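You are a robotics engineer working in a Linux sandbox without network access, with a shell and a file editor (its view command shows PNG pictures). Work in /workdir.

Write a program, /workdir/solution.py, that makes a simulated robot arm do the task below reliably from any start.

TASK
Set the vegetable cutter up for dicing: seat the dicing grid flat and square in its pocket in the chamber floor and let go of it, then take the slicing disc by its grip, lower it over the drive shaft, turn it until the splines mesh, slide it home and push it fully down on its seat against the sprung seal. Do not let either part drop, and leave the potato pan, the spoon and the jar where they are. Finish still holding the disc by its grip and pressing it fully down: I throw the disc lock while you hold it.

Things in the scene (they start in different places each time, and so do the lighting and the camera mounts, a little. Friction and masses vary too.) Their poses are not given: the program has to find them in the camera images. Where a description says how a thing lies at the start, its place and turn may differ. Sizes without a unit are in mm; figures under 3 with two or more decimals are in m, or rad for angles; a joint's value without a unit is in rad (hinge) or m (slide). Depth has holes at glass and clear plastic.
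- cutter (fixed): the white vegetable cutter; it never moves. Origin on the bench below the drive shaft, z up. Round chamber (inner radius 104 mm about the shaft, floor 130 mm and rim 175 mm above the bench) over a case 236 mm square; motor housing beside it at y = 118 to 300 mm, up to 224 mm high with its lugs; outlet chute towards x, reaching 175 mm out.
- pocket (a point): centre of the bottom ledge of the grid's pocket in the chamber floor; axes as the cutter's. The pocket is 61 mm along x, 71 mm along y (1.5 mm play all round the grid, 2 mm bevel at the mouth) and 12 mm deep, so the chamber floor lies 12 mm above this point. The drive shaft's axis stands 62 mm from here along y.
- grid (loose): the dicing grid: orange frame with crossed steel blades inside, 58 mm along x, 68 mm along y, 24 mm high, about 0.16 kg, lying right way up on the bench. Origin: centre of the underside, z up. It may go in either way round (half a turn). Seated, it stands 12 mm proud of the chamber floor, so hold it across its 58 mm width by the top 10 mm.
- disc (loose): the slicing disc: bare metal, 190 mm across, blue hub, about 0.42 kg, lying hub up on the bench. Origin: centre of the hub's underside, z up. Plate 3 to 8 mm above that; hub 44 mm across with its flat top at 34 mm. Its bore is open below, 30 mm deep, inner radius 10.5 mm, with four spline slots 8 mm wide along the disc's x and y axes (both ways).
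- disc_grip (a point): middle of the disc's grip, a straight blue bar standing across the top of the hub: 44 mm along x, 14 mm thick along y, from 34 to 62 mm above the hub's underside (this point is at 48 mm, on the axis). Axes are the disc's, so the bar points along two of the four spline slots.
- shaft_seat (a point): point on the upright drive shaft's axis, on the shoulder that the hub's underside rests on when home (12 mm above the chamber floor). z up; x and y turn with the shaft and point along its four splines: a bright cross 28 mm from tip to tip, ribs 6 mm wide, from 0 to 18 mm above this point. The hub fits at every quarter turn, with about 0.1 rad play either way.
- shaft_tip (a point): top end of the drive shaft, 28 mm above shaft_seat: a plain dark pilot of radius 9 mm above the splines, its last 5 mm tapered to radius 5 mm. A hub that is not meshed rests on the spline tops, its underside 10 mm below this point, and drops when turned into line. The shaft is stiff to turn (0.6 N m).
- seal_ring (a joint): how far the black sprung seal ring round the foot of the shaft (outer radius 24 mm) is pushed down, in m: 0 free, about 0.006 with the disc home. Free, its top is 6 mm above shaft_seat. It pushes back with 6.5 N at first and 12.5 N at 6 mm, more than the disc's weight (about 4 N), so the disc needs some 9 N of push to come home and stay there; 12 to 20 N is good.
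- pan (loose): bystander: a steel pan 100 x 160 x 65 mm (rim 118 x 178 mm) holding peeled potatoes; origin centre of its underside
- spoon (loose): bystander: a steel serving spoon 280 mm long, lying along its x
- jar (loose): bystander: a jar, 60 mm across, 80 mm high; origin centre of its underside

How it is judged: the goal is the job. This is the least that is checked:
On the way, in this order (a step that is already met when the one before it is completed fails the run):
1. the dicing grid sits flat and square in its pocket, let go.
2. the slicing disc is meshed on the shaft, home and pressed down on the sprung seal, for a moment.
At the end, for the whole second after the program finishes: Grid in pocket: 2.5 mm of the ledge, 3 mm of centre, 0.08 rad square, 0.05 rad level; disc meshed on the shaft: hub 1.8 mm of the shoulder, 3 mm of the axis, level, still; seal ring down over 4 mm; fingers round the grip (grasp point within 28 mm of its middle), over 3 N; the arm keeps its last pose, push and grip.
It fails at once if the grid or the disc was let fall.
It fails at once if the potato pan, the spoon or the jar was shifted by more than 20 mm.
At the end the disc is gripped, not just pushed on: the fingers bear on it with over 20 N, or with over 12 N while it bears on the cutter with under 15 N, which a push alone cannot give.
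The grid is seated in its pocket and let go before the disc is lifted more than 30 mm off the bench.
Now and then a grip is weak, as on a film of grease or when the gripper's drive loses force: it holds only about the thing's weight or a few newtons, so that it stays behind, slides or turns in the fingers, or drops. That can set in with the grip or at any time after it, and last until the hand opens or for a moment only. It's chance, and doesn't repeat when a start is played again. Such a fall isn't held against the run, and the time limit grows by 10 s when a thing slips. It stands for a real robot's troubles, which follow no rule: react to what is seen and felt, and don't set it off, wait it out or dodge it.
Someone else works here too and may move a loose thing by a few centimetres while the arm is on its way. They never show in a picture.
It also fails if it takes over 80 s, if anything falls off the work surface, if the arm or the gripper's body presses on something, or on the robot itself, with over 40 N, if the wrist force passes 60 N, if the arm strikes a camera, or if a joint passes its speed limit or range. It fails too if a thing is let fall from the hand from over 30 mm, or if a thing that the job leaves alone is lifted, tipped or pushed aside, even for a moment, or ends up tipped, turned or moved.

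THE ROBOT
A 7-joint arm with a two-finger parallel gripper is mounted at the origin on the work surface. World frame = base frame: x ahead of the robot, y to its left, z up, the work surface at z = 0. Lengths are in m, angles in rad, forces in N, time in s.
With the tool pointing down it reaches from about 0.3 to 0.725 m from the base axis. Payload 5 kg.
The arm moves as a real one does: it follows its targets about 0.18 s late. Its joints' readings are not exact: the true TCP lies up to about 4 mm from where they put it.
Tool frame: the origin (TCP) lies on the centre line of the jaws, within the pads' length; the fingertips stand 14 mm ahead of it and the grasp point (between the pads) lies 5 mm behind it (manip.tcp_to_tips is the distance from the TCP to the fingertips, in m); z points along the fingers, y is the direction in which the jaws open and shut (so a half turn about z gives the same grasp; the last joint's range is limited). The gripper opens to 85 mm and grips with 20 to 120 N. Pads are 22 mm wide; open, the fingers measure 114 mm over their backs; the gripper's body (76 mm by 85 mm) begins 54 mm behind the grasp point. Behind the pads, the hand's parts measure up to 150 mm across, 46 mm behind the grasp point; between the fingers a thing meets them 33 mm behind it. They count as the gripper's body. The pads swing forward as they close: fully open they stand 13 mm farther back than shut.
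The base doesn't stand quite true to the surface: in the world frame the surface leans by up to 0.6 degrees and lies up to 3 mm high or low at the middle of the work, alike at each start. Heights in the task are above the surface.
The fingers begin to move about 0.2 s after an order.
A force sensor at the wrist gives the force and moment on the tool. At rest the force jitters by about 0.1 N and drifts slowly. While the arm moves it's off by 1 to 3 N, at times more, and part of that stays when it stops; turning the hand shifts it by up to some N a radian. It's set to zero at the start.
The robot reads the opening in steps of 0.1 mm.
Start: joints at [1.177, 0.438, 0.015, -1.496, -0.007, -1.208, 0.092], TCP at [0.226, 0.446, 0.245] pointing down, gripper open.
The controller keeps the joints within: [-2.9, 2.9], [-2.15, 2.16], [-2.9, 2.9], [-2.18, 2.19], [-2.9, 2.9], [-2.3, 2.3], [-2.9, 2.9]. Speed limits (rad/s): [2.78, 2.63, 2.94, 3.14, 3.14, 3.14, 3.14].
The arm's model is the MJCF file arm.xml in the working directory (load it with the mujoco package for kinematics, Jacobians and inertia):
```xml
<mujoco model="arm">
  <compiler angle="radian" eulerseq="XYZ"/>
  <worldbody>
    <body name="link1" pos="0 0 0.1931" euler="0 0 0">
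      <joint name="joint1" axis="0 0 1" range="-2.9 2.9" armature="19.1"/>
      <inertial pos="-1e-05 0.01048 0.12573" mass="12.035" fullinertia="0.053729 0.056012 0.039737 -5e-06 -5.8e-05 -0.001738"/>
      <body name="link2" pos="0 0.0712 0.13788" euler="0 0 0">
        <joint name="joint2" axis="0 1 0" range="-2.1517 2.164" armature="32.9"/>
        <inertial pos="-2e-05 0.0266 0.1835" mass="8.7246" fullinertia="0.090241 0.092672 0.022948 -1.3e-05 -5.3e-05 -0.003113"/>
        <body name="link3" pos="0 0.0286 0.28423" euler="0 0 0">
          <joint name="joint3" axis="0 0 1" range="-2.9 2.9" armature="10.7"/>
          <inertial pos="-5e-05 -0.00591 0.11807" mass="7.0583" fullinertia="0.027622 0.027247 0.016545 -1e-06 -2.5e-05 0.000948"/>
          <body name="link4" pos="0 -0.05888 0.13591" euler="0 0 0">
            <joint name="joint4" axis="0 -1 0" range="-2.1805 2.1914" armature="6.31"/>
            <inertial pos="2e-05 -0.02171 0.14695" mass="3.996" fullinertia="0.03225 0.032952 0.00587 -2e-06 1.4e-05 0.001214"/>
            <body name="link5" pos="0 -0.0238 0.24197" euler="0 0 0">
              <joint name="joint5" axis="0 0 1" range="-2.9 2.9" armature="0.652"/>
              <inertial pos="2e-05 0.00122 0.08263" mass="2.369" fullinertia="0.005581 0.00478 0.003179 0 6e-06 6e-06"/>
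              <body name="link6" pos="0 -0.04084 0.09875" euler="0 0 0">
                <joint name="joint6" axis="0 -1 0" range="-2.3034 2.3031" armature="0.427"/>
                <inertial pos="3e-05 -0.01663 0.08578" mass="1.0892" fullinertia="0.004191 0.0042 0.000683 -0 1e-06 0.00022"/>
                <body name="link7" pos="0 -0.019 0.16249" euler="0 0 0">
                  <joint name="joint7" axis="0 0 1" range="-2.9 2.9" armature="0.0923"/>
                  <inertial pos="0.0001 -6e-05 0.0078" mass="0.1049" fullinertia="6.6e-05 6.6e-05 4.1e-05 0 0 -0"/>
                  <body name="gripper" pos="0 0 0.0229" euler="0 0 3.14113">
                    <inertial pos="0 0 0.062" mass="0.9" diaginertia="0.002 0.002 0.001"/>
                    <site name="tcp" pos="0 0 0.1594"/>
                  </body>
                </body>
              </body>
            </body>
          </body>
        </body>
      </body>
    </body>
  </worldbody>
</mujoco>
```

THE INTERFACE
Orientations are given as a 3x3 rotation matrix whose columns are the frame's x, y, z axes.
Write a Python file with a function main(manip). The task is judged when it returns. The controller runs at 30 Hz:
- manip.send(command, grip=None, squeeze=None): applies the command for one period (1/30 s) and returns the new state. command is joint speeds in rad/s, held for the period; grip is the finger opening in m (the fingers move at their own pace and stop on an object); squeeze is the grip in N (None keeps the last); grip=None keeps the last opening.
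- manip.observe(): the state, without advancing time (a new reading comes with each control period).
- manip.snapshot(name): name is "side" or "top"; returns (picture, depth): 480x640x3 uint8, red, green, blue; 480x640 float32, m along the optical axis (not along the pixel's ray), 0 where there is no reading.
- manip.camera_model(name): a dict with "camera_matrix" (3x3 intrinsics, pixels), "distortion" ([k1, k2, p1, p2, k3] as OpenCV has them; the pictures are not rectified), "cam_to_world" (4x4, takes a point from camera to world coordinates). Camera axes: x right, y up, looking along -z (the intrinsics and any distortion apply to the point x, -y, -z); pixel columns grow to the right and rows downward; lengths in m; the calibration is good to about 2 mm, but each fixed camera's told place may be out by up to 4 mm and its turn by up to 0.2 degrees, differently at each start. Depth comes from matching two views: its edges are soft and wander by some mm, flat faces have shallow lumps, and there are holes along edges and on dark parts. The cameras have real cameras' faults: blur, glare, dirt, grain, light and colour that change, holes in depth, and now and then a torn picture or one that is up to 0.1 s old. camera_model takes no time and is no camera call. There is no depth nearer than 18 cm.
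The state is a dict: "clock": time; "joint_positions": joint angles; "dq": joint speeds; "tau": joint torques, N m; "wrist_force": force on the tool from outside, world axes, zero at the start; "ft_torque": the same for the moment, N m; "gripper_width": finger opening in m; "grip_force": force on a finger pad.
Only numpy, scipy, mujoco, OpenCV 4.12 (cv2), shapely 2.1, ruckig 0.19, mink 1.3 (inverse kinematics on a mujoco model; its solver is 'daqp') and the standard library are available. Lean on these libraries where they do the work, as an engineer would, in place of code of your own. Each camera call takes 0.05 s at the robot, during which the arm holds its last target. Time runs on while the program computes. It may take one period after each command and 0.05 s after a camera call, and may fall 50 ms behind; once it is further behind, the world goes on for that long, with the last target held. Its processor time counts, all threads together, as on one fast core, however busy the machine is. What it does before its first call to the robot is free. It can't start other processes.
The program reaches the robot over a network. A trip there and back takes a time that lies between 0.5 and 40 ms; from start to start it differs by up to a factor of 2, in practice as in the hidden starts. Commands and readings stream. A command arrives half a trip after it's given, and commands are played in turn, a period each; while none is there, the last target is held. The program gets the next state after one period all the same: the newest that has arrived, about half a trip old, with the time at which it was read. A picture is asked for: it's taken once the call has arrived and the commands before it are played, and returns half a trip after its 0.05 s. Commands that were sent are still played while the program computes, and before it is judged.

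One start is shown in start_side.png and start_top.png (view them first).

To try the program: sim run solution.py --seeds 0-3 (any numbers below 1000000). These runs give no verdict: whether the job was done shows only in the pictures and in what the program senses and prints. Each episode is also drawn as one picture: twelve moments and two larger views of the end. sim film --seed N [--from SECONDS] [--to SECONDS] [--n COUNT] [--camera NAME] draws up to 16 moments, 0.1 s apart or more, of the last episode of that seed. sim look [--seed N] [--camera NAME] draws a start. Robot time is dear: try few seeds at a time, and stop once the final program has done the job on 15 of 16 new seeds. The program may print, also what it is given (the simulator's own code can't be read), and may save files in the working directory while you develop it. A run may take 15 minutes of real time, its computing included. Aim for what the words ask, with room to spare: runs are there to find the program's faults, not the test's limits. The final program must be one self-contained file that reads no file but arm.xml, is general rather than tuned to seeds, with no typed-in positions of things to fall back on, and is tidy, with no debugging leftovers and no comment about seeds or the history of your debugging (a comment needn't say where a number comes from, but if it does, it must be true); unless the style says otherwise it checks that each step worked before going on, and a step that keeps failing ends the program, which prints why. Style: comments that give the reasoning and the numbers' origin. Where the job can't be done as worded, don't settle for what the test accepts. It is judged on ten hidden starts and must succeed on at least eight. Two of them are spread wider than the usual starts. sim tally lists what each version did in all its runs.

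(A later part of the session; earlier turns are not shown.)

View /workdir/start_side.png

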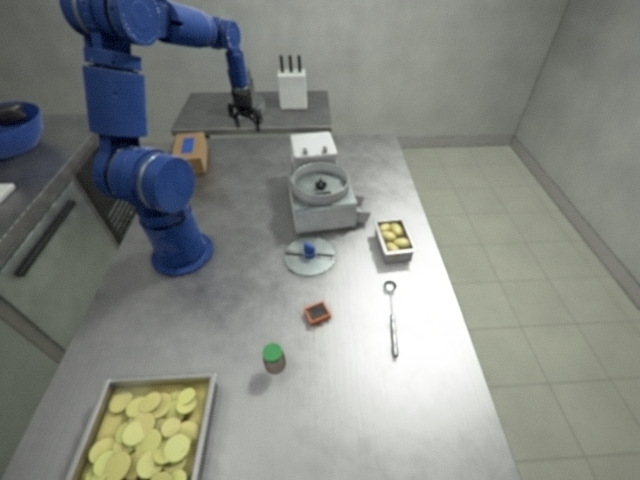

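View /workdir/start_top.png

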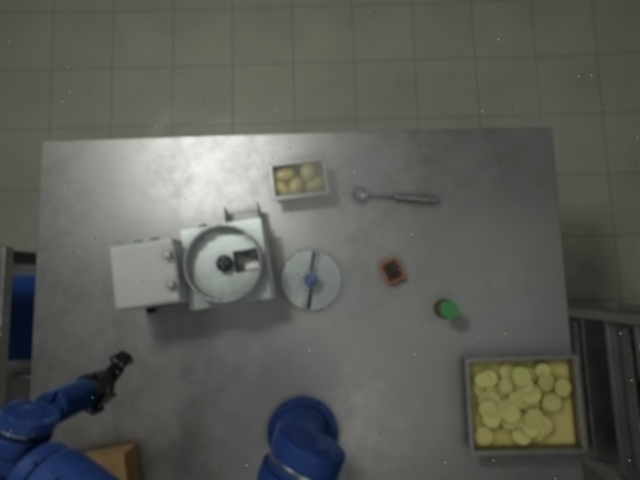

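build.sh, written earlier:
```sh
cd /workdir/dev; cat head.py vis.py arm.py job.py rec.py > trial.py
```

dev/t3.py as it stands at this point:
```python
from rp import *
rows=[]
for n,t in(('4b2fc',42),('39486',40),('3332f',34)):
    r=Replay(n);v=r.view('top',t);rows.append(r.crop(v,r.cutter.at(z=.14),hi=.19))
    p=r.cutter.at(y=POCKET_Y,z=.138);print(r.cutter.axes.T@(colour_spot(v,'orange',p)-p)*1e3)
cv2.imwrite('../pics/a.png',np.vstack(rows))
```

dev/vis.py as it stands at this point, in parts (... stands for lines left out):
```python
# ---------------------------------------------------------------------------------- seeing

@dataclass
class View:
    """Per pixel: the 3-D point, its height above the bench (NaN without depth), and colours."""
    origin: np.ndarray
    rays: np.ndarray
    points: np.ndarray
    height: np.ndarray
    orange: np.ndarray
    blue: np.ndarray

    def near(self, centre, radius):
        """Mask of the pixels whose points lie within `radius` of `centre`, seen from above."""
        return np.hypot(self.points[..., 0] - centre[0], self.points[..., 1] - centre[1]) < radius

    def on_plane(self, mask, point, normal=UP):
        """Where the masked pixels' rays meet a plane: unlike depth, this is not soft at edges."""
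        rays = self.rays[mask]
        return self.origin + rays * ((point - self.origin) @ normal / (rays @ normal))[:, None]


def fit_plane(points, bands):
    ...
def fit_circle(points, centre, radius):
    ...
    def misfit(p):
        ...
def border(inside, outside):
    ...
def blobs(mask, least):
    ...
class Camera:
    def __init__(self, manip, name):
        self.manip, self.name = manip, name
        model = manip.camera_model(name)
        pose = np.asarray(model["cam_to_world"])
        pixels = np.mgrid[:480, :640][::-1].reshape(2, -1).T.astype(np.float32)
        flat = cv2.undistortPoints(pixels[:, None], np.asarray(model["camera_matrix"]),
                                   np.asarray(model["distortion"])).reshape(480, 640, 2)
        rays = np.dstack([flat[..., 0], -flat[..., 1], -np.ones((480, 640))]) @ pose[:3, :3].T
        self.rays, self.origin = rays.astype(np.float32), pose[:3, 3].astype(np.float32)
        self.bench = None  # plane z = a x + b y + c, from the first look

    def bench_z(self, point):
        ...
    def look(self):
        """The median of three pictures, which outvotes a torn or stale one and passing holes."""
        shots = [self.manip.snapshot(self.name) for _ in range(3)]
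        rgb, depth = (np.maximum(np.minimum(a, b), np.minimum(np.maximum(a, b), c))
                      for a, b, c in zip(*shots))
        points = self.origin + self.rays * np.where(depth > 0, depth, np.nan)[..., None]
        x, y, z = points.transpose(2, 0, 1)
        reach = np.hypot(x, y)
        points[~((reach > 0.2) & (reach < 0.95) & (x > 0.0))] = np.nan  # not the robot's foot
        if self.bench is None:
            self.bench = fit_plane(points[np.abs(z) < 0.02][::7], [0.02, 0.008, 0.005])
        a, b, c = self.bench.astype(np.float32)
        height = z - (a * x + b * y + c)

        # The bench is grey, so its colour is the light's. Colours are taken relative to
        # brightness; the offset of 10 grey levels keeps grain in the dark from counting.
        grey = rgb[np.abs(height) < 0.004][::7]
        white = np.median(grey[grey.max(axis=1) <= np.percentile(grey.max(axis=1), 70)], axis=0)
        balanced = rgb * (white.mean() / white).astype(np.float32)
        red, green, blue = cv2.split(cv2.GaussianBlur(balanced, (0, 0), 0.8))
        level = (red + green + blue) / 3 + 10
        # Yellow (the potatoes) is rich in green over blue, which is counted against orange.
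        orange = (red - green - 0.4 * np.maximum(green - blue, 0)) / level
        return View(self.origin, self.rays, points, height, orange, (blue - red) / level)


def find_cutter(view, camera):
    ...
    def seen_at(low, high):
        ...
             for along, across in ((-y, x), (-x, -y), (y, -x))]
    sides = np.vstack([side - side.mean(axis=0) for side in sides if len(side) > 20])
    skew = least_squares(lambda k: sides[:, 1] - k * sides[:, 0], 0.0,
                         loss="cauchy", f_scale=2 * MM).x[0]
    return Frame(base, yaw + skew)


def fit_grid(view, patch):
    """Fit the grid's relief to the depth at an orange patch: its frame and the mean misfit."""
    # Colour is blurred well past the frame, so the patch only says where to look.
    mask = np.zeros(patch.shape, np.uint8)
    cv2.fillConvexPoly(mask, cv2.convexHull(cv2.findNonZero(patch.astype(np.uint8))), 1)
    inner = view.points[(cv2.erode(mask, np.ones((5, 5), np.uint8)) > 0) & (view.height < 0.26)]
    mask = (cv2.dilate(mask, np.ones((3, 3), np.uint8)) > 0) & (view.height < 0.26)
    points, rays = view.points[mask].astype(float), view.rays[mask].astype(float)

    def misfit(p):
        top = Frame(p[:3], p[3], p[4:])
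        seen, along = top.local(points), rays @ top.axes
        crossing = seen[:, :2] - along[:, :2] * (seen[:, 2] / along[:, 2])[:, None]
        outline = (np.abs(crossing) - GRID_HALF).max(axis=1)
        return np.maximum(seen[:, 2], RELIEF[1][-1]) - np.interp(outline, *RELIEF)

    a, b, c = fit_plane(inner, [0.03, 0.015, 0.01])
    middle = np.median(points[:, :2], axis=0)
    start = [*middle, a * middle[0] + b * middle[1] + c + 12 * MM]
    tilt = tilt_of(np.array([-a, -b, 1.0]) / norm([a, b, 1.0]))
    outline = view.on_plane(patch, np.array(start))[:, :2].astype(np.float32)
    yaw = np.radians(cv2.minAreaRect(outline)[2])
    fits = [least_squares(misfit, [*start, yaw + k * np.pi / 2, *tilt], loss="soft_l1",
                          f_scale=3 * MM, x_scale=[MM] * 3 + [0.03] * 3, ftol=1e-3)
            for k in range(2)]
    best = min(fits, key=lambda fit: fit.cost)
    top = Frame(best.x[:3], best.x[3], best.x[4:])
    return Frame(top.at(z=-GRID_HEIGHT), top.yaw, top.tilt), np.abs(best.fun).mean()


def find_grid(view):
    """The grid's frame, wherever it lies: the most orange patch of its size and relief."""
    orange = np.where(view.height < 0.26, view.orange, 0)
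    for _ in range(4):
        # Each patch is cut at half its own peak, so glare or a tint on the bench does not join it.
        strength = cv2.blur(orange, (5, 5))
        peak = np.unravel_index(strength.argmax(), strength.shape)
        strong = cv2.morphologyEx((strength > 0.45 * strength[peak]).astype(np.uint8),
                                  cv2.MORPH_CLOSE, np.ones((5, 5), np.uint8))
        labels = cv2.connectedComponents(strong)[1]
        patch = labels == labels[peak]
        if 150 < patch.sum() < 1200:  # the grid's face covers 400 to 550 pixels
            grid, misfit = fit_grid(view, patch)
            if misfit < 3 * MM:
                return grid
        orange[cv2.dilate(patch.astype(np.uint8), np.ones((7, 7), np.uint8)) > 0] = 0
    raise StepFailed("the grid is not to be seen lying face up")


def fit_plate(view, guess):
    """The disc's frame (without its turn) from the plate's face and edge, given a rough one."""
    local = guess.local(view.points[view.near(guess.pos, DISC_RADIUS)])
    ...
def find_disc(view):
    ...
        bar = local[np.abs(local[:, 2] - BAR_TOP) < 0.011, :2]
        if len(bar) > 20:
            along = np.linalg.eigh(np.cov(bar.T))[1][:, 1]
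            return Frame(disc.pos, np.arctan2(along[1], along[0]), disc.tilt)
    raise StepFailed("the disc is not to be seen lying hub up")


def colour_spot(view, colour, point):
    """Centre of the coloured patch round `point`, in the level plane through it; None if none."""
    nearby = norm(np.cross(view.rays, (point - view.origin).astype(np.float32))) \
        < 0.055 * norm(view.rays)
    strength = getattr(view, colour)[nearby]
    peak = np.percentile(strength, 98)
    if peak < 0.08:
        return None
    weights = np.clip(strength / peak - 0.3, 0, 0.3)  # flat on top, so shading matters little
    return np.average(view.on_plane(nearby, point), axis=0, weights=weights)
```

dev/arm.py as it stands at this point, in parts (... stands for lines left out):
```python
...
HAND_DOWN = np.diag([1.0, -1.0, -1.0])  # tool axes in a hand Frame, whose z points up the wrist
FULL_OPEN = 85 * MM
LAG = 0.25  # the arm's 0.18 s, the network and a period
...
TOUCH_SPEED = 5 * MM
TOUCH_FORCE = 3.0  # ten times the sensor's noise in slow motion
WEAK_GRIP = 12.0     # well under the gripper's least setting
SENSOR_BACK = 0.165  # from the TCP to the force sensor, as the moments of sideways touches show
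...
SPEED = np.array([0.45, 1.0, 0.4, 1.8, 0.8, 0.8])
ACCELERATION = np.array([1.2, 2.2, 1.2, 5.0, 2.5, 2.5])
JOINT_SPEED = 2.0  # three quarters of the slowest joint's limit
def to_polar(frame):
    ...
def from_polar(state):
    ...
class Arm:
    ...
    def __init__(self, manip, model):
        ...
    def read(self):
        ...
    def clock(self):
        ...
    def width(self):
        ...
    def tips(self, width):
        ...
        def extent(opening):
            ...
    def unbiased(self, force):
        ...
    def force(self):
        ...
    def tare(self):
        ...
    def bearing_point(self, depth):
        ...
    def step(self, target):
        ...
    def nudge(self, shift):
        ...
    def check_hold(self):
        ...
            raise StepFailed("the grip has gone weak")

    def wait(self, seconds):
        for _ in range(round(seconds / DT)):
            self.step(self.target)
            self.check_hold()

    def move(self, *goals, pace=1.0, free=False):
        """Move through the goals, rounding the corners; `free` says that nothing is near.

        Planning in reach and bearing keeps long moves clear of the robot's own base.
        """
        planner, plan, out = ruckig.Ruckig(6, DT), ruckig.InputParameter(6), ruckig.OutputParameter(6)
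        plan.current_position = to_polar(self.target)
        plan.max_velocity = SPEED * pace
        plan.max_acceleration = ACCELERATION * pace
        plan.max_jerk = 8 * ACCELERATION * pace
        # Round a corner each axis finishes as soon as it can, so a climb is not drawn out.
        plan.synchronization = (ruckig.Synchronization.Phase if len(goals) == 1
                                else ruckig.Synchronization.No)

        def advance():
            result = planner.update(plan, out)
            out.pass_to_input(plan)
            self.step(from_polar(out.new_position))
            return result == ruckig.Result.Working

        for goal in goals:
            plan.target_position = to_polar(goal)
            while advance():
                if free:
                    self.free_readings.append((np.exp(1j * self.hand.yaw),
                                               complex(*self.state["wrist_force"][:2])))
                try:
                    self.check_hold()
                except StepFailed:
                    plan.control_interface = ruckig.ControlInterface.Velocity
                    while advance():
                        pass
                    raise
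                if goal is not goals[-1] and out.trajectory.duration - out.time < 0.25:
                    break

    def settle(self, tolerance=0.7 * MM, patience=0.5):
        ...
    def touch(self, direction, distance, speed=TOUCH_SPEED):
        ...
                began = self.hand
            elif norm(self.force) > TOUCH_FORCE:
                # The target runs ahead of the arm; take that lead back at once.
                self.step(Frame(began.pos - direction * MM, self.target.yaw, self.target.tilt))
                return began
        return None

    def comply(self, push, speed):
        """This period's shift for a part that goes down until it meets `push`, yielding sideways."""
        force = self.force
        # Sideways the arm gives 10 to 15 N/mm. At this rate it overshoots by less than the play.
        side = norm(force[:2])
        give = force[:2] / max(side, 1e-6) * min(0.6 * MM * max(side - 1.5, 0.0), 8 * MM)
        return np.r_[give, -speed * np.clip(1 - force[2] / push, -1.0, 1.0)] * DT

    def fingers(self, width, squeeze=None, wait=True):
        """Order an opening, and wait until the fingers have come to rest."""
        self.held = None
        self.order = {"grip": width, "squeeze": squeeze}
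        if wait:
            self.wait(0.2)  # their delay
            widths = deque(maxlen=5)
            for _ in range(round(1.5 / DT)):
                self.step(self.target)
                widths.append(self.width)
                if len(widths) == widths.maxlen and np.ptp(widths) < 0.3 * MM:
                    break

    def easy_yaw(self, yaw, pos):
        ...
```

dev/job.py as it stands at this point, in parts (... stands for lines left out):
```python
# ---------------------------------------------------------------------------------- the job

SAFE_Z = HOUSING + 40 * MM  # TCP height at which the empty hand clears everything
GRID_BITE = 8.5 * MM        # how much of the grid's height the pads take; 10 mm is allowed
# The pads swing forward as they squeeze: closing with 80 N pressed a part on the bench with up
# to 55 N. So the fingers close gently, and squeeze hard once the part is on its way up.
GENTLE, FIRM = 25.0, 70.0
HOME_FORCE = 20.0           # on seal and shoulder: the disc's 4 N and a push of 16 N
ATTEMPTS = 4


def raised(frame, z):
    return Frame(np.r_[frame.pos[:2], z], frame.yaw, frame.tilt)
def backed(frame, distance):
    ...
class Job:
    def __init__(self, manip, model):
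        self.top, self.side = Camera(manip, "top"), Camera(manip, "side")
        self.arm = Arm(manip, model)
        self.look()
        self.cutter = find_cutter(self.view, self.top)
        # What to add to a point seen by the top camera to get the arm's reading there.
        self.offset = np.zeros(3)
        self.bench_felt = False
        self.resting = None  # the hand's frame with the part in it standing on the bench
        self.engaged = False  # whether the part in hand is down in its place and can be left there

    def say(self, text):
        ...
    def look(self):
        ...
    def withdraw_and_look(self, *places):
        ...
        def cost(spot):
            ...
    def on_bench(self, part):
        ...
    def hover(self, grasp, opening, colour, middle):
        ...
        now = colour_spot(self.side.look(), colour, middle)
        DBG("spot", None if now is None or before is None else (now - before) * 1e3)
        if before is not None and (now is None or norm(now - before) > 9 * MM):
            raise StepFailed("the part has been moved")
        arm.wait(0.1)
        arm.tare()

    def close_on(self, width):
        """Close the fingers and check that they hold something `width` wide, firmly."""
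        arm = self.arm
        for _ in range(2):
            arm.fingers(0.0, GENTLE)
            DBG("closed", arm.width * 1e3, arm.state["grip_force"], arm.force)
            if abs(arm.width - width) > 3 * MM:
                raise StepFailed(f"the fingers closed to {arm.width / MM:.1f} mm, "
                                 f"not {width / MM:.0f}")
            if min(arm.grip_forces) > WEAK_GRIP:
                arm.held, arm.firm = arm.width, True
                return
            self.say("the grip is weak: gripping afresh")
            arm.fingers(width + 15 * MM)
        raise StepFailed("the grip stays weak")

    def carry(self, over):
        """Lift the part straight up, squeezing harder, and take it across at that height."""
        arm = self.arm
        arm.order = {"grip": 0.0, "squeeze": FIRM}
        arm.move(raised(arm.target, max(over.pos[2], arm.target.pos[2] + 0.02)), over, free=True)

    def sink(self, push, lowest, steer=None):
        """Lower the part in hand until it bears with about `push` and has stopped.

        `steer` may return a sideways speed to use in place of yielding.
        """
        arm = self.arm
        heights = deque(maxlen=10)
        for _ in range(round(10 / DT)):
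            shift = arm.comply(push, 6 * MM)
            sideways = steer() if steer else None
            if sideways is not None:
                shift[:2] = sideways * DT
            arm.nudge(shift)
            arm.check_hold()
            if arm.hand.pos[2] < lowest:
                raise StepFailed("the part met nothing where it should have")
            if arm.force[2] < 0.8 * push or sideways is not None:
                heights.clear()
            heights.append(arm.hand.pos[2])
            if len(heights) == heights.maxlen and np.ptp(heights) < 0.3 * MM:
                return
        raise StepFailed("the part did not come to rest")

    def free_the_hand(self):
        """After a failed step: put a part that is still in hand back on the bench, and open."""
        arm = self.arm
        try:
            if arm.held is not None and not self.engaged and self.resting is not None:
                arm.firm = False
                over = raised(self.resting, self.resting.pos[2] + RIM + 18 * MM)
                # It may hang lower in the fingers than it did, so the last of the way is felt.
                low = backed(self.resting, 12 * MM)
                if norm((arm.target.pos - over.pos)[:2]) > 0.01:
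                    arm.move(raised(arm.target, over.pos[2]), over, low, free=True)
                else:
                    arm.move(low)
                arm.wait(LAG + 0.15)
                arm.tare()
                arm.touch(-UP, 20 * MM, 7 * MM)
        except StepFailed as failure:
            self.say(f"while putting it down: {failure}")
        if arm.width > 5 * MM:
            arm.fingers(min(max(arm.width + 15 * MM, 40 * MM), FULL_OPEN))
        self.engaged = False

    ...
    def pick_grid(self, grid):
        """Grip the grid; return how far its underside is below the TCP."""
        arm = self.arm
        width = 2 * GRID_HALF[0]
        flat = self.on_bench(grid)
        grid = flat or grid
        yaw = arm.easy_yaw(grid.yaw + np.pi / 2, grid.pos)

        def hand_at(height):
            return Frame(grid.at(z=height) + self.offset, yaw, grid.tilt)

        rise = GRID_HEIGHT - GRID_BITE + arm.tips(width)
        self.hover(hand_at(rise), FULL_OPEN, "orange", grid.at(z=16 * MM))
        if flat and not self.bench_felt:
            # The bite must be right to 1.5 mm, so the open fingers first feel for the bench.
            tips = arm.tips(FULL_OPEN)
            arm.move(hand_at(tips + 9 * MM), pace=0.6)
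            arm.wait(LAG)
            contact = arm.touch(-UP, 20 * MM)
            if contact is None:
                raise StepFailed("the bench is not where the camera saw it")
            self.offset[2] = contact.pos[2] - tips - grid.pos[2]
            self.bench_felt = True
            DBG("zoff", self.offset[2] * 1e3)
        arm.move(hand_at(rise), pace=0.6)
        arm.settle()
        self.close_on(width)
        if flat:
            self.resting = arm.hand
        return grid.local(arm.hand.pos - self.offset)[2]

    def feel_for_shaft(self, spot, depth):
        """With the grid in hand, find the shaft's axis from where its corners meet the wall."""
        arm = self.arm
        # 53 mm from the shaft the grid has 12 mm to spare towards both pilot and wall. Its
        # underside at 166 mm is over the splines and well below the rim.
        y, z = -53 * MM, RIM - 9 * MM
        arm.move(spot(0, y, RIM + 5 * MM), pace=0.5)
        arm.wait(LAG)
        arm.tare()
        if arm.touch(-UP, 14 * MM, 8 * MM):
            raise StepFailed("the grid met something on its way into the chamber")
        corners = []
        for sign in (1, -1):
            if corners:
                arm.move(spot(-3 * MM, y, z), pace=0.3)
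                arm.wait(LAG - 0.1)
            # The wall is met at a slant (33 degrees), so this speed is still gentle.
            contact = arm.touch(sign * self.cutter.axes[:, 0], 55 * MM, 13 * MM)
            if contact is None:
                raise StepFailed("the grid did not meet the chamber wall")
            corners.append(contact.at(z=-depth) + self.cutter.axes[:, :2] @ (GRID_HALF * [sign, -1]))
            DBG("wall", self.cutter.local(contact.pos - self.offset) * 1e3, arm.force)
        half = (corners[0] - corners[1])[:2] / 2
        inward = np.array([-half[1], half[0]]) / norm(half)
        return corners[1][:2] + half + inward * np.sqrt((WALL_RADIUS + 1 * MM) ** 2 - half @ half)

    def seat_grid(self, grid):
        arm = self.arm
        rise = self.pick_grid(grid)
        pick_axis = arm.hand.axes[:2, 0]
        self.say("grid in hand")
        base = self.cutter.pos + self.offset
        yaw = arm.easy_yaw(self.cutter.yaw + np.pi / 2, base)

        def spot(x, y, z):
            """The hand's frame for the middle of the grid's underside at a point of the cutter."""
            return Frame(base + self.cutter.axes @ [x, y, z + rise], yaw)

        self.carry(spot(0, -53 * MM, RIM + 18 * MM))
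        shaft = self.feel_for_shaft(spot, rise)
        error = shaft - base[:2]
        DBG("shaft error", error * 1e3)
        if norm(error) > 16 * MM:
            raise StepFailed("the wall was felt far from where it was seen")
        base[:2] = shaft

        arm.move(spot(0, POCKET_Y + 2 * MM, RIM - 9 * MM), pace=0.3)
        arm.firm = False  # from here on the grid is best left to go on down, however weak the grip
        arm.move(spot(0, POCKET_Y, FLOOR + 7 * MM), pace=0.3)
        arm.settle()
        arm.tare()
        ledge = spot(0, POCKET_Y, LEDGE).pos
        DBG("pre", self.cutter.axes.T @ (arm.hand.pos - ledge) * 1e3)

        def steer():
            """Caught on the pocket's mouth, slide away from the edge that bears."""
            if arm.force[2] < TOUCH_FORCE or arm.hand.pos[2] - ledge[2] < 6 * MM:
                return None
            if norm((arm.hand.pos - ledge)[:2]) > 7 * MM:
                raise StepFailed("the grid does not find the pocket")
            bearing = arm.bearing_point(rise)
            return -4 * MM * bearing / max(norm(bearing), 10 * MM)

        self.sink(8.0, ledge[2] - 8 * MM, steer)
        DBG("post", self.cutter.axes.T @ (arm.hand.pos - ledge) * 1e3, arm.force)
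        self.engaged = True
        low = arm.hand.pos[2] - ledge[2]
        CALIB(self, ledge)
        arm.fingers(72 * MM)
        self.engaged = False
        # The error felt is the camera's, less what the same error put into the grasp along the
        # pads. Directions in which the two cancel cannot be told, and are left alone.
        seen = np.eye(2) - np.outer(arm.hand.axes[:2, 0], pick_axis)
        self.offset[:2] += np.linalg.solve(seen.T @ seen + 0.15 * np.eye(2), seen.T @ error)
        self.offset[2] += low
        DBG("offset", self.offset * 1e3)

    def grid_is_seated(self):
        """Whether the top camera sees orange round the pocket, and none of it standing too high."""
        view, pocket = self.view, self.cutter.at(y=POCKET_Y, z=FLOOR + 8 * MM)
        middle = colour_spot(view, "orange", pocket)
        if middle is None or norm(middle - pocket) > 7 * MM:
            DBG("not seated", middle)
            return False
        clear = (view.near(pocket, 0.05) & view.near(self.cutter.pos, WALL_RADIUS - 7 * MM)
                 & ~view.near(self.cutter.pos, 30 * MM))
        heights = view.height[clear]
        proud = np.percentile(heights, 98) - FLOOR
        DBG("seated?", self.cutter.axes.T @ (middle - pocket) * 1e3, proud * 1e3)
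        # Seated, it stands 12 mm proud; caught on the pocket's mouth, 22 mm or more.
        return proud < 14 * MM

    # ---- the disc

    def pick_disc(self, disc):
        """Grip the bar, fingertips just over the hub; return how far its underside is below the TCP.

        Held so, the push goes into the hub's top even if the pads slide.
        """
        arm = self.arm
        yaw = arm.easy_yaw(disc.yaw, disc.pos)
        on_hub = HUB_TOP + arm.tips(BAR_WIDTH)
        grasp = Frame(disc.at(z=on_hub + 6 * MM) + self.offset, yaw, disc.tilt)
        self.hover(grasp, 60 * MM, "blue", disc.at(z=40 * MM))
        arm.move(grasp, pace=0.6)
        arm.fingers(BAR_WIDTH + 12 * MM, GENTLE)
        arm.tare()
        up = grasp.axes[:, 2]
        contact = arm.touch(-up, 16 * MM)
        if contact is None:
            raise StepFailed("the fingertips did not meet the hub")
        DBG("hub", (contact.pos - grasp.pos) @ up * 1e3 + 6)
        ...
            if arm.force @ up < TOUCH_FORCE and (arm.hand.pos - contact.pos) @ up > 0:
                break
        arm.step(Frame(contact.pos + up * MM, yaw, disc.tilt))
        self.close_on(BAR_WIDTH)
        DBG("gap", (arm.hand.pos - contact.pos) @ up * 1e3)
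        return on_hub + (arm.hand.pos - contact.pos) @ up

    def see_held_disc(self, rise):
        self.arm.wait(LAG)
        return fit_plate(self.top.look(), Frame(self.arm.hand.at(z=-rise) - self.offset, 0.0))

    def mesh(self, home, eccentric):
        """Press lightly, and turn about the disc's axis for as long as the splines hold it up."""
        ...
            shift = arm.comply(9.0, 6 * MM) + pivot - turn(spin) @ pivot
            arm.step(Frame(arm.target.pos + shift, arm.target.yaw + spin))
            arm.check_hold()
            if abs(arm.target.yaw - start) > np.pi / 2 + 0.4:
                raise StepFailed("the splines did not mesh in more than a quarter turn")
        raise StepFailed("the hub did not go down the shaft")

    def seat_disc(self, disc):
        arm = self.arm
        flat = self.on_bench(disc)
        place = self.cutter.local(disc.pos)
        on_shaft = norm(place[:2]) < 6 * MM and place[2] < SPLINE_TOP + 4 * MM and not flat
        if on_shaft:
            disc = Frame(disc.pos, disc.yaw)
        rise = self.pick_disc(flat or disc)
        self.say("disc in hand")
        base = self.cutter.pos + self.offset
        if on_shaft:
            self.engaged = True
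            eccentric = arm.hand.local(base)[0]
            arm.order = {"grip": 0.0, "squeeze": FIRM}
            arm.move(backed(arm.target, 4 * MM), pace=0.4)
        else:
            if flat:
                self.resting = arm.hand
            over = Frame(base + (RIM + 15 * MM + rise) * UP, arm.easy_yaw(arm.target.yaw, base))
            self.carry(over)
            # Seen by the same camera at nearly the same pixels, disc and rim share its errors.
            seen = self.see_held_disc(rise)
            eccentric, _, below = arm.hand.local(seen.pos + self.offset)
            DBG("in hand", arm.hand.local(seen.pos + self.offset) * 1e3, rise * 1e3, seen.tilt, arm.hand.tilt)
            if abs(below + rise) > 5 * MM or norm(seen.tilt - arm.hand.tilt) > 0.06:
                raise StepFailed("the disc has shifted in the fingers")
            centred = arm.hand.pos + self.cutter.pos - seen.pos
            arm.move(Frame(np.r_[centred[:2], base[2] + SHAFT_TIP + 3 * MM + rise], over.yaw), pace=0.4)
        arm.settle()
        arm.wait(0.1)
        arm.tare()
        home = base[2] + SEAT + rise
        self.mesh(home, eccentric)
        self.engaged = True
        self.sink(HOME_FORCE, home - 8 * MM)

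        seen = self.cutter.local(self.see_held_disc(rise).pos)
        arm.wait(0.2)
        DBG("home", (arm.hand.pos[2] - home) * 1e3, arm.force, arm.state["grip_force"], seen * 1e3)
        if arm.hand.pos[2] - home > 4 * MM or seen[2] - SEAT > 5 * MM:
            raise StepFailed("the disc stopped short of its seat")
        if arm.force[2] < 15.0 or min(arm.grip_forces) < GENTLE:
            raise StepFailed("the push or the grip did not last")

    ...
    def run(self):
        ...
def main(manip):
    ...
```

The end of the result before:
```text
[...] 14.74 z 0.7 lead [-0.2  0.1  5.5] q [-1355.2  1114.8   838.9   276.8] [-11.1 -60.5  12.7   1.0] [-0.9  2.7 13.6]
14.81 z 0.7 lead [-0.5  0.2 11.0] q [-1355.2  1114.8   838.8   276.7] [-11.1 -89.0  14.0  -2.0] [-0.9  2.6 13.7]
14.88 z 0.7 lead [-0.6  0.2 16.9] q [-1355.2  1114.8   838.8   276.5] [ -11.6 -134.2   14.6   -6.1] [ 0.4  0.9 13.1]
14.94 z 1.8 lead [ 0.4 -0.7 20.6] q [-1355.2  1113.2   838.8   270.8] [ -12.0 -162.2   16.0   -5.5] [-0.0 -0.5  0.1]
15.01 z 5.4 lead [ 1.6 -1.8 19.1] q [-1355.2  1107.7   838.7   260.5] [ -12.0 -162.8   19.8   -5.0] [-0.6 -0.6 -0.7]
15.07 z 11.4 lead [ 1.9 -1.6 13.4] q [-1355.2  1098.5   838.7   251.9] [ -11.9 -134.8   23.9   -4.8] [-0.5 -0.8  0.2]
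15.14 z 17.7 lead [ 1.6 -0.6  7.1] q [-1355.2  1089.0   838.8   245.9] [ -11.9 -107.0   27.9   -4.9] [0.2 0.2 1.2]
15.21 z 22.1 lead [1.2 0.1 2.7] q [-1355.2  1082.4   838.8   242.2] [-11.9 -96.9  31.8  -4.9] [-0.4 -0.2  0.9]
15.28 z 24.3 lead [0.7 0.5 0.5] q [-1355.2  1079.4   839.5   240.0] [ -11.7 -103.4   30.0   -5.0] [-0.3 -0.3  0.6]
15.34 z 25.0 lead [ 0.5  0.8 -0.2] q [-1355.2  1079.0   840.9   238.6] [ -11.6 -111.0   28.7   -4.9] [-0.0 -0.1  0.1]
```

```bash
cd /workdir/dev; cat > t4.py <<'E'
exec(open('t_vis.py').read().split('for k in')[0])
H=0;ims=[]
for k in range(6):
    d=load(k);m=M(d);top=Camera(m,'top');v=top.look();c=find_cutter(v,top)
    for rep in range(2):
        if rep:v=top.look()
        q=c.local(v.points[(v.height>.167)&(v.height<.185)&v.near(c.pos,.116)&~v.near(c.pos,.098)]);r=norm(q[:,:2]);ph=np.arctan2(q[:,1],q[:,0])
        H=H+np.array([2*np.mean((r-r.mean())*np.exp(1j*n*ph)) for n in range(4,41,2)])/12
        g=np.median([a for a,b in d['top'][3*rep:3*rep+3]],0).mean(2)
        near=norm(np.cross(v.rays,c.at(z=SPLINE_TOP)-v.origin))<.032*norm(v.rays)
        P=v.on_plane(near,c.at(z=SPLINE_TOP))[:,:2];I=g[near]
        def fit(cen,full=False):
            z=(P-cen)@[1,1j]*1e3;r=abs(z);s=r<19
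            z=z[s];r=r[s]
            w=np.exp(-((r-11.5)/4)**2)*(z/r)**4
            A=np.c_[np.array([np.exp(-((r-a)/4.5)**2) for a in(0,6,11.5,17,22)]).T,z.real/20,z.imag/20,w.real,w.imag]
            co=np.linalg.lstsq(A,I[s],rcond=None)[0];res=(A@co-I[s]).std()
            return (co,res) if full else res
        def cen(c0):
            # symmetric centre of the dark ring
            return c0
        G=[c.pos[:2]+np.array([a,b])*1e-3 for a in np.arange(-3,3.1,1) for b in np.arange(-3,3.1,1)]
        b=min(G,key=fit);co,res=fit(b,1);co0,r0=fit(c.pos[:2],1)
        print(k,(b-c.pos[:2])*1e3,'ang %.2f amp %.1f res %.1f | at centre ang %.2f amp %.1f res %.1f'%(np.arctan2(co[-1],co[-2])/4,np.hypot(*co[-2:]),res,np.arctan2(co0[-1],co0[-2])/4,np.hypot(*co0[-2:]),r0))
    X,Y=np.meshgrid(np.linspace(-.03,.03,300),np.linspace(.03,-.03,300));uv=proj(d['cam']['top'],np.dstack([X,Y,0*X])+c.at(z=.16)).astype(np.float32)
    im=cv2.remap(g.astype(np.float32),uv[...,0],uv[...,1],cv2.INTER_CUBIC);ims.append(np.clip((im-im.min())/(im[100:200,90:210].max()-im.min())*230,0,255))
for n,h in zip(range(4,41,2),H):print(n,'%.2f %.2f'%(abs(h)*1e3,np.angle(h)),end=' | ')
cv2.imwrite('../pics/a.png',np.hstack(ims))
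E
python t4.py
```

View /workdir/pics/a.png

```text
0 [0. 0.] ang -0.62 amp 8.1 res 3.9 | at centre ang -0.62 amp 8.1 res 3.9
0 [0. 0.] ang -0.62 amp 8.1 res 3.9 | at centre ang -0.62 amp 8.1 res 3.9
1 [0. 0.] ang 0.66 amp 15.7 res 6.5 | at centre ang 0.66 amp 15.7 res 6.5
1 [0. 0.] ang 0.66 amp 15.9 res 6.2 | at centre ang 0.66 amp 15.9 res 6.2
2 [-2.  0.] ang -0.08 amp 15.1 res 7.7 | at centre ang -0.08 amp 14.0 res 8.9
2 [-2.  0.] ang -0.08 amp 14.9 res 7.7 | at centre ang -0.08 amp 13.8 res 9.0
3 [ 0. -1.] ang 0.17 amp 8.3 res 3.6 | at centre ang 0.17 amp 8.4 res 3.8
3 [ 0. -1.] ang 0.17 amp 8.4 res 3.6 | at centre ang 0.17 amp 8.5 res 3.8
4 [-1. -1.] ang -0.10 amp 13.0 res 5.3 | at centre ang -0.09 amp 13.9 res 5.7
4 [-1. -1.] ang -0.11 amp 13.1 res 5.3 | at centre ang -0.10 amp 14.0 res 5.7
5 [ 0. -1.] ang 0.66 amp 15.0 res 7.4 | at centre ang 0.69 amp 15.7 res 8.6
5 [ 0. -1.] ang 0.66 amp 15.2 res 7.5 | at centre ang 0.69 amp 16.0 res 8.7
4 0.25 -0.46 | 6 0.23 -1.71 | 8 0.07 -1.74 | 10 0.11 2.31 | 12 0.06 -0.64 | 14 0.06 2.08 | 16 0.09 0.77 | 18 0.02 -2.69 | 20 0.03 2.47 | 22 0.09 -3.02 | 24 0.07 1.06 | 26 0.12 -2.71 | 28 0.19 -0.30 | 30 0.08 2.77 | 32 0.06 1.34 | 34 0.09 -2.08 | 36 0.06 -0.10 | 38 0.02 -1.71 | 40 0.08 0.69 | 
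[ WARN:0@7.849] global loadsave.cpp:1063 imwrite_ Unsupported depth image for selected encoder is fallbacked to CV_8U.
```

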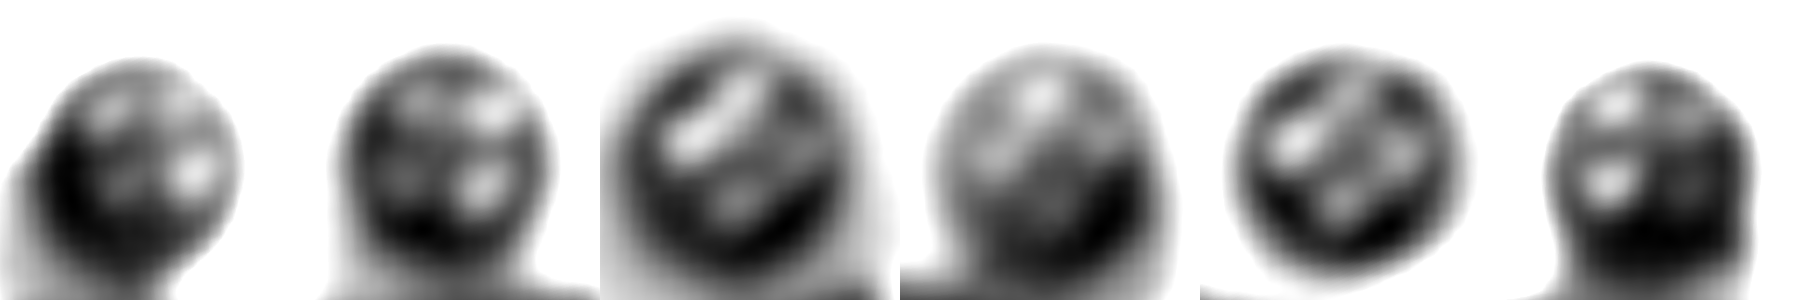

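```bash
cd /workdir/dev; python - <<'E'
def sub(s,a,b):
    assert s.count(a)==1,(s.count(a),a);return s.replace(a,b)
def between(s,a,b,new):
    i=s.index(a);j=s.index(b,i) if b else len(s);return s[:i]+new+s[j:]
s=open('vis.py').read()
s=sub(s,"    orange: np.ndarray\n","    level: np.ndarray\n    orange: np.ndarray\n")
s=sub(s,"points, height, orange, (blue","points, height, level, orange, (blue")
s=sub(s,"    def on_plane(",'''    def window(self, point, half):
        """Index of the square of pixels, `half` to each side, in which `point` is seen."""
        towards = (point - self.origin).astype(np.float32)
        row, column = np.unravel_index((self.directions @ towards).argmax(), self.height.shape)
        return np.s_[max(row - half, 0):row + half + 1, max(column - half, 0):column + half + 1]

    def on_plane(''')
s=sub(s,"    rays: np.ndarray\n","    rays: np.ndarray\n    directions: np.ndarray\n")
s=sub(s,"View(self.origin, self.rays, points, height, level, orange, (blue - red) / level)","View(self.origin, self.rays, self.directions, points, height,\n                    level, orange, (blue - red) / level)")
s=sub(s,"        self.bench = None","        self.directions = self.rays / norm(self.rays)[..., None]\n        self.bench = None")
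s=sub(s,'''        rays = self.rays[mask]
''','''        rays = self.rays[mask].reshape(-1, 3)
''')
s=sub(s,"def fit_grid(",'''def find_splines(view, cutter):
    """Yaw of the splines, whose four bright tips make a fourfold ripple round the pilot."""
    centre = cutter.at(z=SPLINE_TOP)
    window = view.window(centre, 9)
    place = (view.on_plane(window, centre) - centre)[:, :2] @ [1, 1j] / MM
    inside = np.abs(place) < 19  # on the black seal ring, clear of its blurred edge
    place, radius = place[inside], np.abs(place[inside])
    ripple = np.exp(-((radius - 11.5) / 4) ** 2) * (place / radius) ** 4  # tips: 9 to 14 mm out
    rings = [np.exp(-((radius - middle) / 4.5) ** 2) for middle in (0, 6, 11.5, 17, 22)]
    terms = np.array([ripple.real, ripple.imag, place.real, place.imag, *rings]).T
    weights = np.linalg.lstsq(terms, view.level[window].ravel()[inside], rcond=None)[0]
    return np.arctan2(weights[1], weights[0]) / 4


def fit_grid(''')
s=between(s,"def colour_spot",None,'''def has_moved(before, now, colour, top):
    """Whether the coloured part whose top was at `top` lies elsewhere now; the hand may be over it."""
    window, search = now.window(top, 20), now.window(top, 26)
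    hand = cv2.dilate((now.points[window][..., 2] > top[2] + 0.018).astype(np.uint8),
                      np.ones((5, 5), np.uint8))
    match = cv2.matchTemplate(getattr(before, colour)[search], getattr(now, colour)[window],
                              cv2.TM_CCOEFF_NORMED, mask=1 - hand)
    _, score, _, (column, row) = cv2.minMaxLoc(np.nan_to_num(match, posinf=0.0))
    shift = np.hypot(row + search[0].start - window[0].start,
                     column + search[1].start - window[1].start)
    DBG("match", round(score, 2), shift)
    return score < 0.6 or shift > 1.5  # pixels, of 3 to 5 mm each


''')
open('vis.py','w').write(s)

s=open('arm.py').read()
s=between(s,"    def comply","    def fingers",'''    def press(self, push):
        """This period's shift for a part that goes down, ever slower, until it meets `push`.

        It never goes back up: in contact, joint friction swallows some 12 mm of a reversal.
        """
        force = self.force
        side = norm(force[:2])
        give = force[:2] / max(side, 1e-6) * np.clip(0.6 * MM * (side - 4.0), 0.0, 5 * MM)
        return np.r_[give, -6 * MM * np.clip(1 - force[2] / push, 0.0, 1.0)] * DT

''')
s=sub(s,"def move(self, *goals, pace=1.0, free=False):","def move(self, *goals, pace=1.0, free=False, squeeze=None):")
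s=sub(s,"""base.
        \"\"\"
        planner,""","""base.
        A `squeeze` is ordered once the hand has risen by 10 mm.
        \"\"\"
        start_z = self.hand.pos[2]
        planner,""")
s=sub(s,"                if free:\n","""                if squeeze and self.hand.pos[2] > start_z + 10 * MM:
                    self.order, squeeze = {"grip": 0.0, "squeeze": squeeze}, None
                if free:
""")
open('arm.py','w').write(s)

s=open('job.py').read()
s=sub(s,"GENTLE, FIRM = 25.0, 70.0","GENTLE, FIRM = 20.0, 70.0")
s=sub(s,"""        self.offset = np.zeros(3)
""","""        # To begin with, the bench's height is taken as the mean of what the two cameras say.
        self.offset = UP * (self.side.bench_z(self.cutter.pos) - self.cutter.pos[2]) / 2
        self.splines = find_splines(self.view, self.cutter)
        self.doubted = None  # where the side camera last said that a part no longer was
""")
s=between(s,"    def hover","    def close_on",'''    def approach(self, grasp, opening, colour, top):
        """Go to just above a grasp; on the bench, check that the part's `top` is still there."""
        arm = self.arm
        hover = backed(grasp, 0.05)
        arm.fingers(opening, wait=False)
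        height = max(SAFE_Z, hover.pos[2])
        arm.move(raised(arm.target, max(height, arm.target.pos[2])), raised(hover, height), hover,
                 free=True)
        arm.wait(LAG - 0.1)
        # The hand now hides the part from above, so the side camera looks; but not again where
        # the top camera has since shown its doubt to be false.
        overruled = self.doubted is not None and norm(self.doubted - top) < 4 * MM
        if top[2] < FLOOR and not overruled:
            if has_moved(self.side_view, self.side.look(), colour, top):
                self.doubted = top
                raise StepFailed("the part has been moved")
        arm.wait(0.1)
        arm.tare()

''')
s=between(s,"    def carry","    def free_the_hand",'''    def carry(self, over):
        """Lift the part straight up, squeezing harder, and take it across at that height."""
        arm = self.arm
        arm.move(raised(arm.target, max(over.pos[2], arm.target.pos[2] + 0.03)), over,
                 free=True, squeeze=FIRM)

    def sink(self, push, lowest):
        """Lower the part in hand until it bears with about `push` and has stopped."""
        arm = self.arm
        heights = deque(maxlen=8)
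        for _ in range(round(8 / DT)):
            arm.nudge(arm.press(push))
            arm.check_hold()
            if arm.hand.pos[2] < lowest:
                raise StepFailed("the part met nothing where it should have")
            if arm.force[2] < 0.8 * push:
                heights.clear()
            heights.append(arm.hand.pos[2])
            if len(heights) == heights.maxlen and np.ptp(heights) < 0.2 * MM:
                return
        raise StepFailed("the part did not come to rest")

    def step_aside(self, depth, distance):
        """The way off whatever bears the grid up: away from the edge that the moment points to."""
        bearing = self.arm.bearing_point(depth)
        DBG("bearing", self.cutter.axes[:2, :2].T @ bearing * 1e3, self.arm.force)
        return -distance * bearing / max(norm(bearing), 1e-6)

''')
s=sub(s,'self.hover(hand_at(rise), FULL_OPEN, "orange", grid.at(z=16 * MM))','self.approach(hand_at(rise), FULL_OPEN, "orange", grid.at(z=GRID_HEIGHT))')
s=sub(s,"""        arm.move(spot(0, y, RIM + 5 * MM), pace=0.5)
        arm.wait(LAG)
        arm.tare()
        if arm.touch(-UP, 14 * MM, 8 * MM):
            raise StepFailed("the grid met something on its way into the chamber")
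""","""        for _ in range(3):
            arm.move(spot(0, y, RIM + 5 * MM), pace=0.5)
            arm.wait(LAG)
            arm.tare()
            if not arm.touch(-UP, 14 * MM, 7 * MM):
                break
            arm.wait(LAG)
            y += np.copysign(8 * MM, self.step_aside(depth, 1.0) @ self.cutter.axes[:2, 1])
            arm.move(backed(arm.target, 18 * MM), pace=0.6)
        else:
            raise StepFailed("the grid does not get into the chamber")
""")
s=between(s,"        arm.settle()\n        arm.tare()\n        ledge =","        # The error felt",'''        for _ in range(4):
            arm.settle()
            arm.tare()
            ledge = spot(0, POCKET_Y, LEDGE).pos
            DBG("pre", self.cutter.axes.T @ (arm.hand.pos - ledge) * 1e3)
            self.sink(12.0, ledge[2] - 9 * MM)
            high = arm.hand.pos[2] - ledge[2]
            DBG("post", self.cutter.axes.T @ (arm.hand.pos - ledge) * 1e3, arm.force)
            if high < 5.5 * MM:  # the pocket's bevelled mouth is 10 to 12 mm above the ledge
                break
            self.say("the grid is caught on the pocket's mouth")
            base[:2] += (arm.hand.pos - ledge)[:2] + self.step_aside(rise, 2.2 * MM)
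            arm.move(backed(arm.target, 18 * MM), pace=0.6)
            arm.move(spot(0, POCKET_Y, FLOOR + 5 * MM), pace=0.3)
        else:
            raise StepFailed("the grid does not go into the pocket")
        arm.step(Frame(arm.hand.pos, yaw))
        arm.fingers(72 * MM)
''')
s=sub(s,"self.offset[2] += low","self.offset[2] += high / 2  # the disc lies about midway between the two places felt\n        self.cutter.pos[2] += high / 2")
s=between(s,"    def grid_is_seated","    def see_held_disc",'''    def grid_is_seated(self):
        """Whether the top camera sees orange all round the pocket, and nothing standing too high."""
        view, pocket = self.view, self.cutter.at(y=POCKET_Y, z=FLOOR + 8 * MM)
        window = view.window(pocket, 22)
        place = self.cutter.local(view.on_plane(window, pocket))[:, :2] - [0, POCKET_Y]
        orange = view.orange[window].ravel()
        sides = [np.median(orange[(np.abs(sign * place[:, axis] - GRID_HALF[axis] + 5 * MM) < 3 * MM)
                                  & (np.abs(place[:, 1 - axis]) < 20 * MM)])
                 for axis in (0, 1) for sign in (1, -1)]
        clear = (view.near(pocket, 0.05) & view.near(self.cutter.pos, WALL_RADIUS - 7 * MM)
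                 & ~view.near(self.cutter.pos, 30 * MM))
        proud = np.percentile(view.height[clear], 98) - FLOOR
        DBG("seated?", np.array(sides), proud * 1e3)
        # Seated, it stands 12 mm proud; caught on the pocket's mouth, 22 mm or more.
        return min(sides) > 0.03 and proud < 14 * MM

    # ---- the disc

    def pick_disc(self, disc):
        """Grip the bar, fingertips 5 mm over the hub; return how far its underside is below the TCP."""
        arm = self.arm
        rise = HUB_TOP + 5 * MM + arm.tips(BAR_WIDTH)
        grasp = Frame(disc.at(z=rise) + self.offset, arm.easy_yaw(disc.yaw, disc.pos), disc.tilt)
        self.approach(grasp, 64 * MM, "blue", disc.at(z=BAR_TOP))
        arm.move(grasp, pace=0.6)
        arm.wait(0.15)
        self.close_on(BAR_WIDTH)
        return disc.local(arm.hand.pos - self.offset)[2]

''')
s=between(s,"    def mesh","    def seat_disc",'''    def mesh(self, home, eccentric, direction):
        """Press lightly, and turn about the disc's axis for as long as the splines hold it up."""
        arm = self.arm
        start = arm.target.yaw
        for _ in range(round(14 / DT)):
            height = SEAT + arm.hand.pos[2] - home
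            # So low that fingers slid down onto an unmeshed hub (by 5 mm) cannot explain it.
            if height < SPLINE_TOP - 10 * MM:
                self.say(f"splines meshed after turning {abs(arm.target.yaw - start):.2f} rad")
                return
            self.engaged = height < SPLINE_TOP + 4 * MM
            # The force drops as the slots come into line. At this rate the hand runs on by
            # 0.09 rad after that, to the middle of their 0.2 rad of play.
            spin = 0.35 * DT * direction if self.engaged and arm.force[2] > 4.0 else 0.0
            pivot = arm.target.axes[:, 0] * eccentric
            shift = arm.press(12.0) + pivot - turn(spin) @ pivot
            arm.step(Frame(arm.target.pos + shift, arm.target.yaw + spin))
            arm.check_hold()
            if abs(arm.target.yaw - start) > np.pi / 2 + 0.4:
                raise StepFailed("the splines did not mesh in more than a quarter turn")
        raise StepFailed("the hub did not go down the shaft")

''')
s=sub(s,"""        if on_shaft:
            self.engaged = True
            eccentric = arm.hand.local(base)[0]
            arm.order = {"grip": 0.0, "squeeze": FIRM}
            arm.move(backed(arm.target, 4 * MM), pace=0.4)
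""","""        bearing = np.arctan2(base[1], base[0])
        if on_shaft:
            self.engaged = True
            direction = np.copysign(1, bearing - arm.target.yaw)
            eccentric = arm.hand.local(base)[0]
            start = backed(arm.target, 4 * MM)
            arm.move(backed(arm.target, 15 * MM), pace=0.6)
            arm.order = {"grip": 0.0, "squeeze": FIRM}
            arm.move(start, pace=0.4)
""")
s=sub(s,"""            over = Frame(base + (RIM + 15 * MM + rise) * UP, arm.easy_yaw(arm.target.yaw, base))
""","""            # The turn goes towards joint 7's middle, and starts a little short of where the
            # splines were seen so that it passes through them even if that was a little off.
            yaw = np.clip(arm.target.yaw, bearing - 1.5, bearing + 1.5)
            yaw += wrap(self.splines - yaw, np.pi / 2)
            direction = np.copysign(1, bearing - yaw)
            over = Frame(base + (RIM + 15 * MM + rise) * UP, yaw - direction * 0.17)
""")
s=sub(s,"self.mesh(home, eccentric)","self.mesh(home, eccentric, direction)")
s=sub(s,"home - 8 * MM)","home - 12 * MM)")
open('job.py','w').write(s)
s=open('rec.py').read();s=s[:s.index('def CALIB')];open('rec.py','w').write(s)
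E
sh build.sh; cd ..; sim run dev/trial.py --seeds 1-4
```

```text
seed 1: stopped at 32.35 s: the force at the wrist passed 60 N (32.35 s, 0.43 s of it while the program computed)
  peaks (forces smoothed over 0.04 s; joint_speed as a share of its limit): {'wrist_N': 65.05, 'joint_speed': 0.63}
  printed:
    log 868a6
         [0.0] cutter [ 0.66  0.27 -0.  ] 0.23 grid [ 0.43  0.01 -0.  ] disc [ 0.36 -0.24 -0.  ]
         [0.0] grid [-280.23 -196.57   -2.25] [0.01 0.04]
         [3.4] match 1.0 0.0
         [6.4] zoff 0.7415220597980499
         [8.3] closed 57.465999999999994 19.335700571537018 [-1.32  1.56 21.28]
      8.3 s  grid in hand
         [16.2] wall [ 33.04 -53.07 189.82] [-2.47  1.91  0.37]
         [20.2] wall [-40.14 -52.92 192.09] [1.62 3.   0.46]
         [20.2] shaft error [-1.93 -5.77]
         [22.2] pre [ 0.33  0.21 19.56]
     23.3 s  grid: the part slipped out of the fingers
         [25.8] seated? [0.26 0.28 0.23 0.23] 11.488065
     25.8 s  grid seated and let go
         [25.8] disc [-407.41 -428.93   -0.54] [-0.   -0.02]
         [28.6] match 1.0 0.0
         [30.4] closed 13.569999999999999 21.027556657791138 [0.98 2.18 9.89]
     30.4 s  disc in hand
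seed 2: ran (58.12 s, 0.97 s of it while the program computed)
  peaks (forces smoothed over 0.04 s; joint_speed as a share of its limit): {'wrist_N': 22.1, 'joint_speed': 0.63}; upsets: ['grid was moved 19 mm at 3.6 s']
  printed:
    log 4b2fc
         [0.0] cutter [ 0.46  0.18 -0.  ] 0.07 grid [ 0.53 -0.07 -0.  ] disc [ 0.58 -0.26  0.  ]
         [0.0] grid [  53.46 -258.42    0.37] [ 0.   -0.05]
         [4.1] match 0.98 5.385164807134504
      4.1 s  grid: the part has been moved
         [6.4] seated? [-0.05 -0.04 -0.08 -0.02] 3.484875
         [6.4] grid [  69.15 -268.65    0.84] [ 0.   -0.05]
         [8.8] match 1.0 0.0
         [12.4] zoff -0.8776547654297624
         [13.8] closed 57.465999999999994 19.47849154472351 [-1.41  2.29  9.07]
     13.8 s  grid in hand
     14.8 s  grid: the part slipped out of the fingers
         [16.2] seated? [-0.07 -0.05 -0.07 -0.01] 3.726691
         [16.2] grid [  69.97 -265.62    1.1 ] [-0.   -0.03]
         [18.5] match 1.0 0.0
         [20.3] closed 57.583999999999996 18.744651675224304 [-1.86  1.66 22.16]
     20.3 s  grid in hand
         [27.7] wall [ 34.88 -53.26 191.63] [-3.68  3.54  0.41]
         [32.7] wall [-51.31 -52.63 191.54] [ 3.18  4.09 -0.22]
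         [32.7] shaft error [ -7.09 -11.12]
         [35.0] pre [ 0.23 -0.72 19.16]
         [38.4] post [0.36 1.5  1.66] [-4.56 -0.97 21.47]
         [39.0] offset [-7.96 -6.   -0.05]
         [40.4] seated? [0.19 0.22 0.27 0.21] 10.692522
     40.4 s  grid seated and let go
         [40.4] disc [  91.22 -452.69    3.83] [-0.   -0.01]
         [43.1] match 1.0 0.0
         [44.9] closed 13.569999999999999 20.897911190986633 [-0.52  0.39  9.  ]
     44.9 s  disc in hand
         [47.3] in hand [ -1.86  -2.57 -53.36] 53.37602985448396 [ 0. -0.] [-0.  0.]
     53.6 s  splines meshed after turning 0.19 rad
         [56.8] home 0.17365059357443702 [-0.42 -4.33 23.53] 77.40468263626099 [ -1.15   0.58 141.92]
     56.8 s  disc home, gripped and pressed down: ready for the lock
seed 3: stopped at 38.97 s: the force at the wrist passed 60 N (38.97 s, 0.94 s of it while the program computed)
  peaks (forces smoothed over 0.04 s; joint_speed as a share of its limit): {'wrist_N': 60.8, 'joint_speed': 0.58}; upsets: ['grid was moved 25 mm at 3.5 s']
  printed:
    log 39486
         [0.0] cutter [0.52 0.29 0.  ] 0.03 grid [ 0.48 -0.48  0.01] disc [ 0.55 -0.12  0.  ]
         [0.0] grid [ -59.02 -769.86    7.66] [-0.05 -0.03]
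         [4.6] match 0.96 8.48528137423857
      4.6 s  grid: the part has been moved
         [7.2] seated? [-0.06 -0.02 -0.07 -0.01] 6.414309
         [7.2] grid [ -70.36 -746.21    7.05] [-0.02 -0.03]
         [9.8] match 0.99 0.0
         [13.7] zoff -6.138168255928351
         [15.1] closed 57.348 21.639692187309265 [-0.1  -0.41 -1.6 ]
     15.1 s  grid in hand
         [22.4] wall [ 24.62 -52.19 192.12] [-3.75  4.01  0.45]
         [25.5] wall [-28.21 -53.57 192.39] [2.53 3.44 0.09]
         [25.5] shaft error [-2.99  2.23]
         [27.5] pre [ 0.36 -0.15 19.33]
         [29.0] post [ 0.16  0.47 12.86] [-3.   -2.51 12.96]
     29.0 s  the grid is caught on the pocket's mouth
         [29.0] bearing [ 0.67 31.11] [-3.   -2.51 12.96]
         [30.6] pre [ 0.23  0.42 17.49]
         [33.7] post [ 0.21 -0.47  2.75] [-7.55  7.74 15.33]
         [34.3] offset [-2.29  0.04 -4.77]
         [35.9] seated? [0.07 0.14 0.13 0.08] 14.2116995
         [35.9] grid [-23.32 -55.04 148.24] [-0.79 -0.14]
seed 4: ran (45.75 s, 0.71 s of it while the program computed)
  peaks (forces smoothed over 0.04 s; joint_speed as a share of its limit): {'wrist_N': 17.51, 'joint_speed': 0.56}
  printed:
    log 3332f
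         [0.0] cutter [ 0.54  0.28 -0.01] -0.26 grid [ 0.52 -0.38 -0.  ] disc [ 0.5  -0.03 -0.  ]
         [0.0] grid [ 152.08 -640.71    5.27] [ 0.02 -0.02]
         [4.4] match 0.98 0.0
         [8.5] zoff 1.5853605134256277
         [9.9] closed 57.348 20.86416095495224 [-1.02  0.24  3.64]
      9.9 s  grid in hand
         [17.6] wall [ 30.59 -52.21 192.07] [-2.58  5.73  0.5 ]
         [21.1] wall [-33.28 -53.16 192.26] [3.53 2.62 0.27]
         [21.1] shaft error [-2.22 -0.59]
         [23.1] pre [ 0.41 -0.12 19.33]
         [26.4] post [-0.27  0.86  1.51] [-5.58 -3.43 15.68]
         [27.0] offset [-1.4  -0.27  2.34]
         [28.6] seated? [0.18 0.21 0.24 0.1 ] 12.172148
     28.6 s  grid seated and let go
         [28.6] disc [  40.64 -306.53    1.27] [-0.01 -0.01]
         [31.5] match 1.0 0.0
         [33.3] closed 13.569999999999999 20.717743635177612 [ 0.21 -0.16  8.47]
     33.3 s  disc in hand
         [35.4] in hand [ -1.82  -1.66 -53.14] 53.47460751779055 [ 0.01 -0.01] [ 0. -0.]
     41.3 s  splines meshed after turning 0.23 rad
         [44.4] home -0.7097056248488165 [-5.36  4.57 20.11] 77.02263236045837 [  0.13  -1.95 142.05]
     44.4 s  disc home, gripped and pressed down: ready for the lock
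seed 1 drawn, picture: /workdir/pics/film_19_1.png
seed 2 drawn, picture: /workdir/pics/film_19_2.png
seed 3 drawn, picture: /workdir/pics/film_19_3.png
seed 4 drawn, picture: /workdir/pics/film_19_4.png
4 run
```

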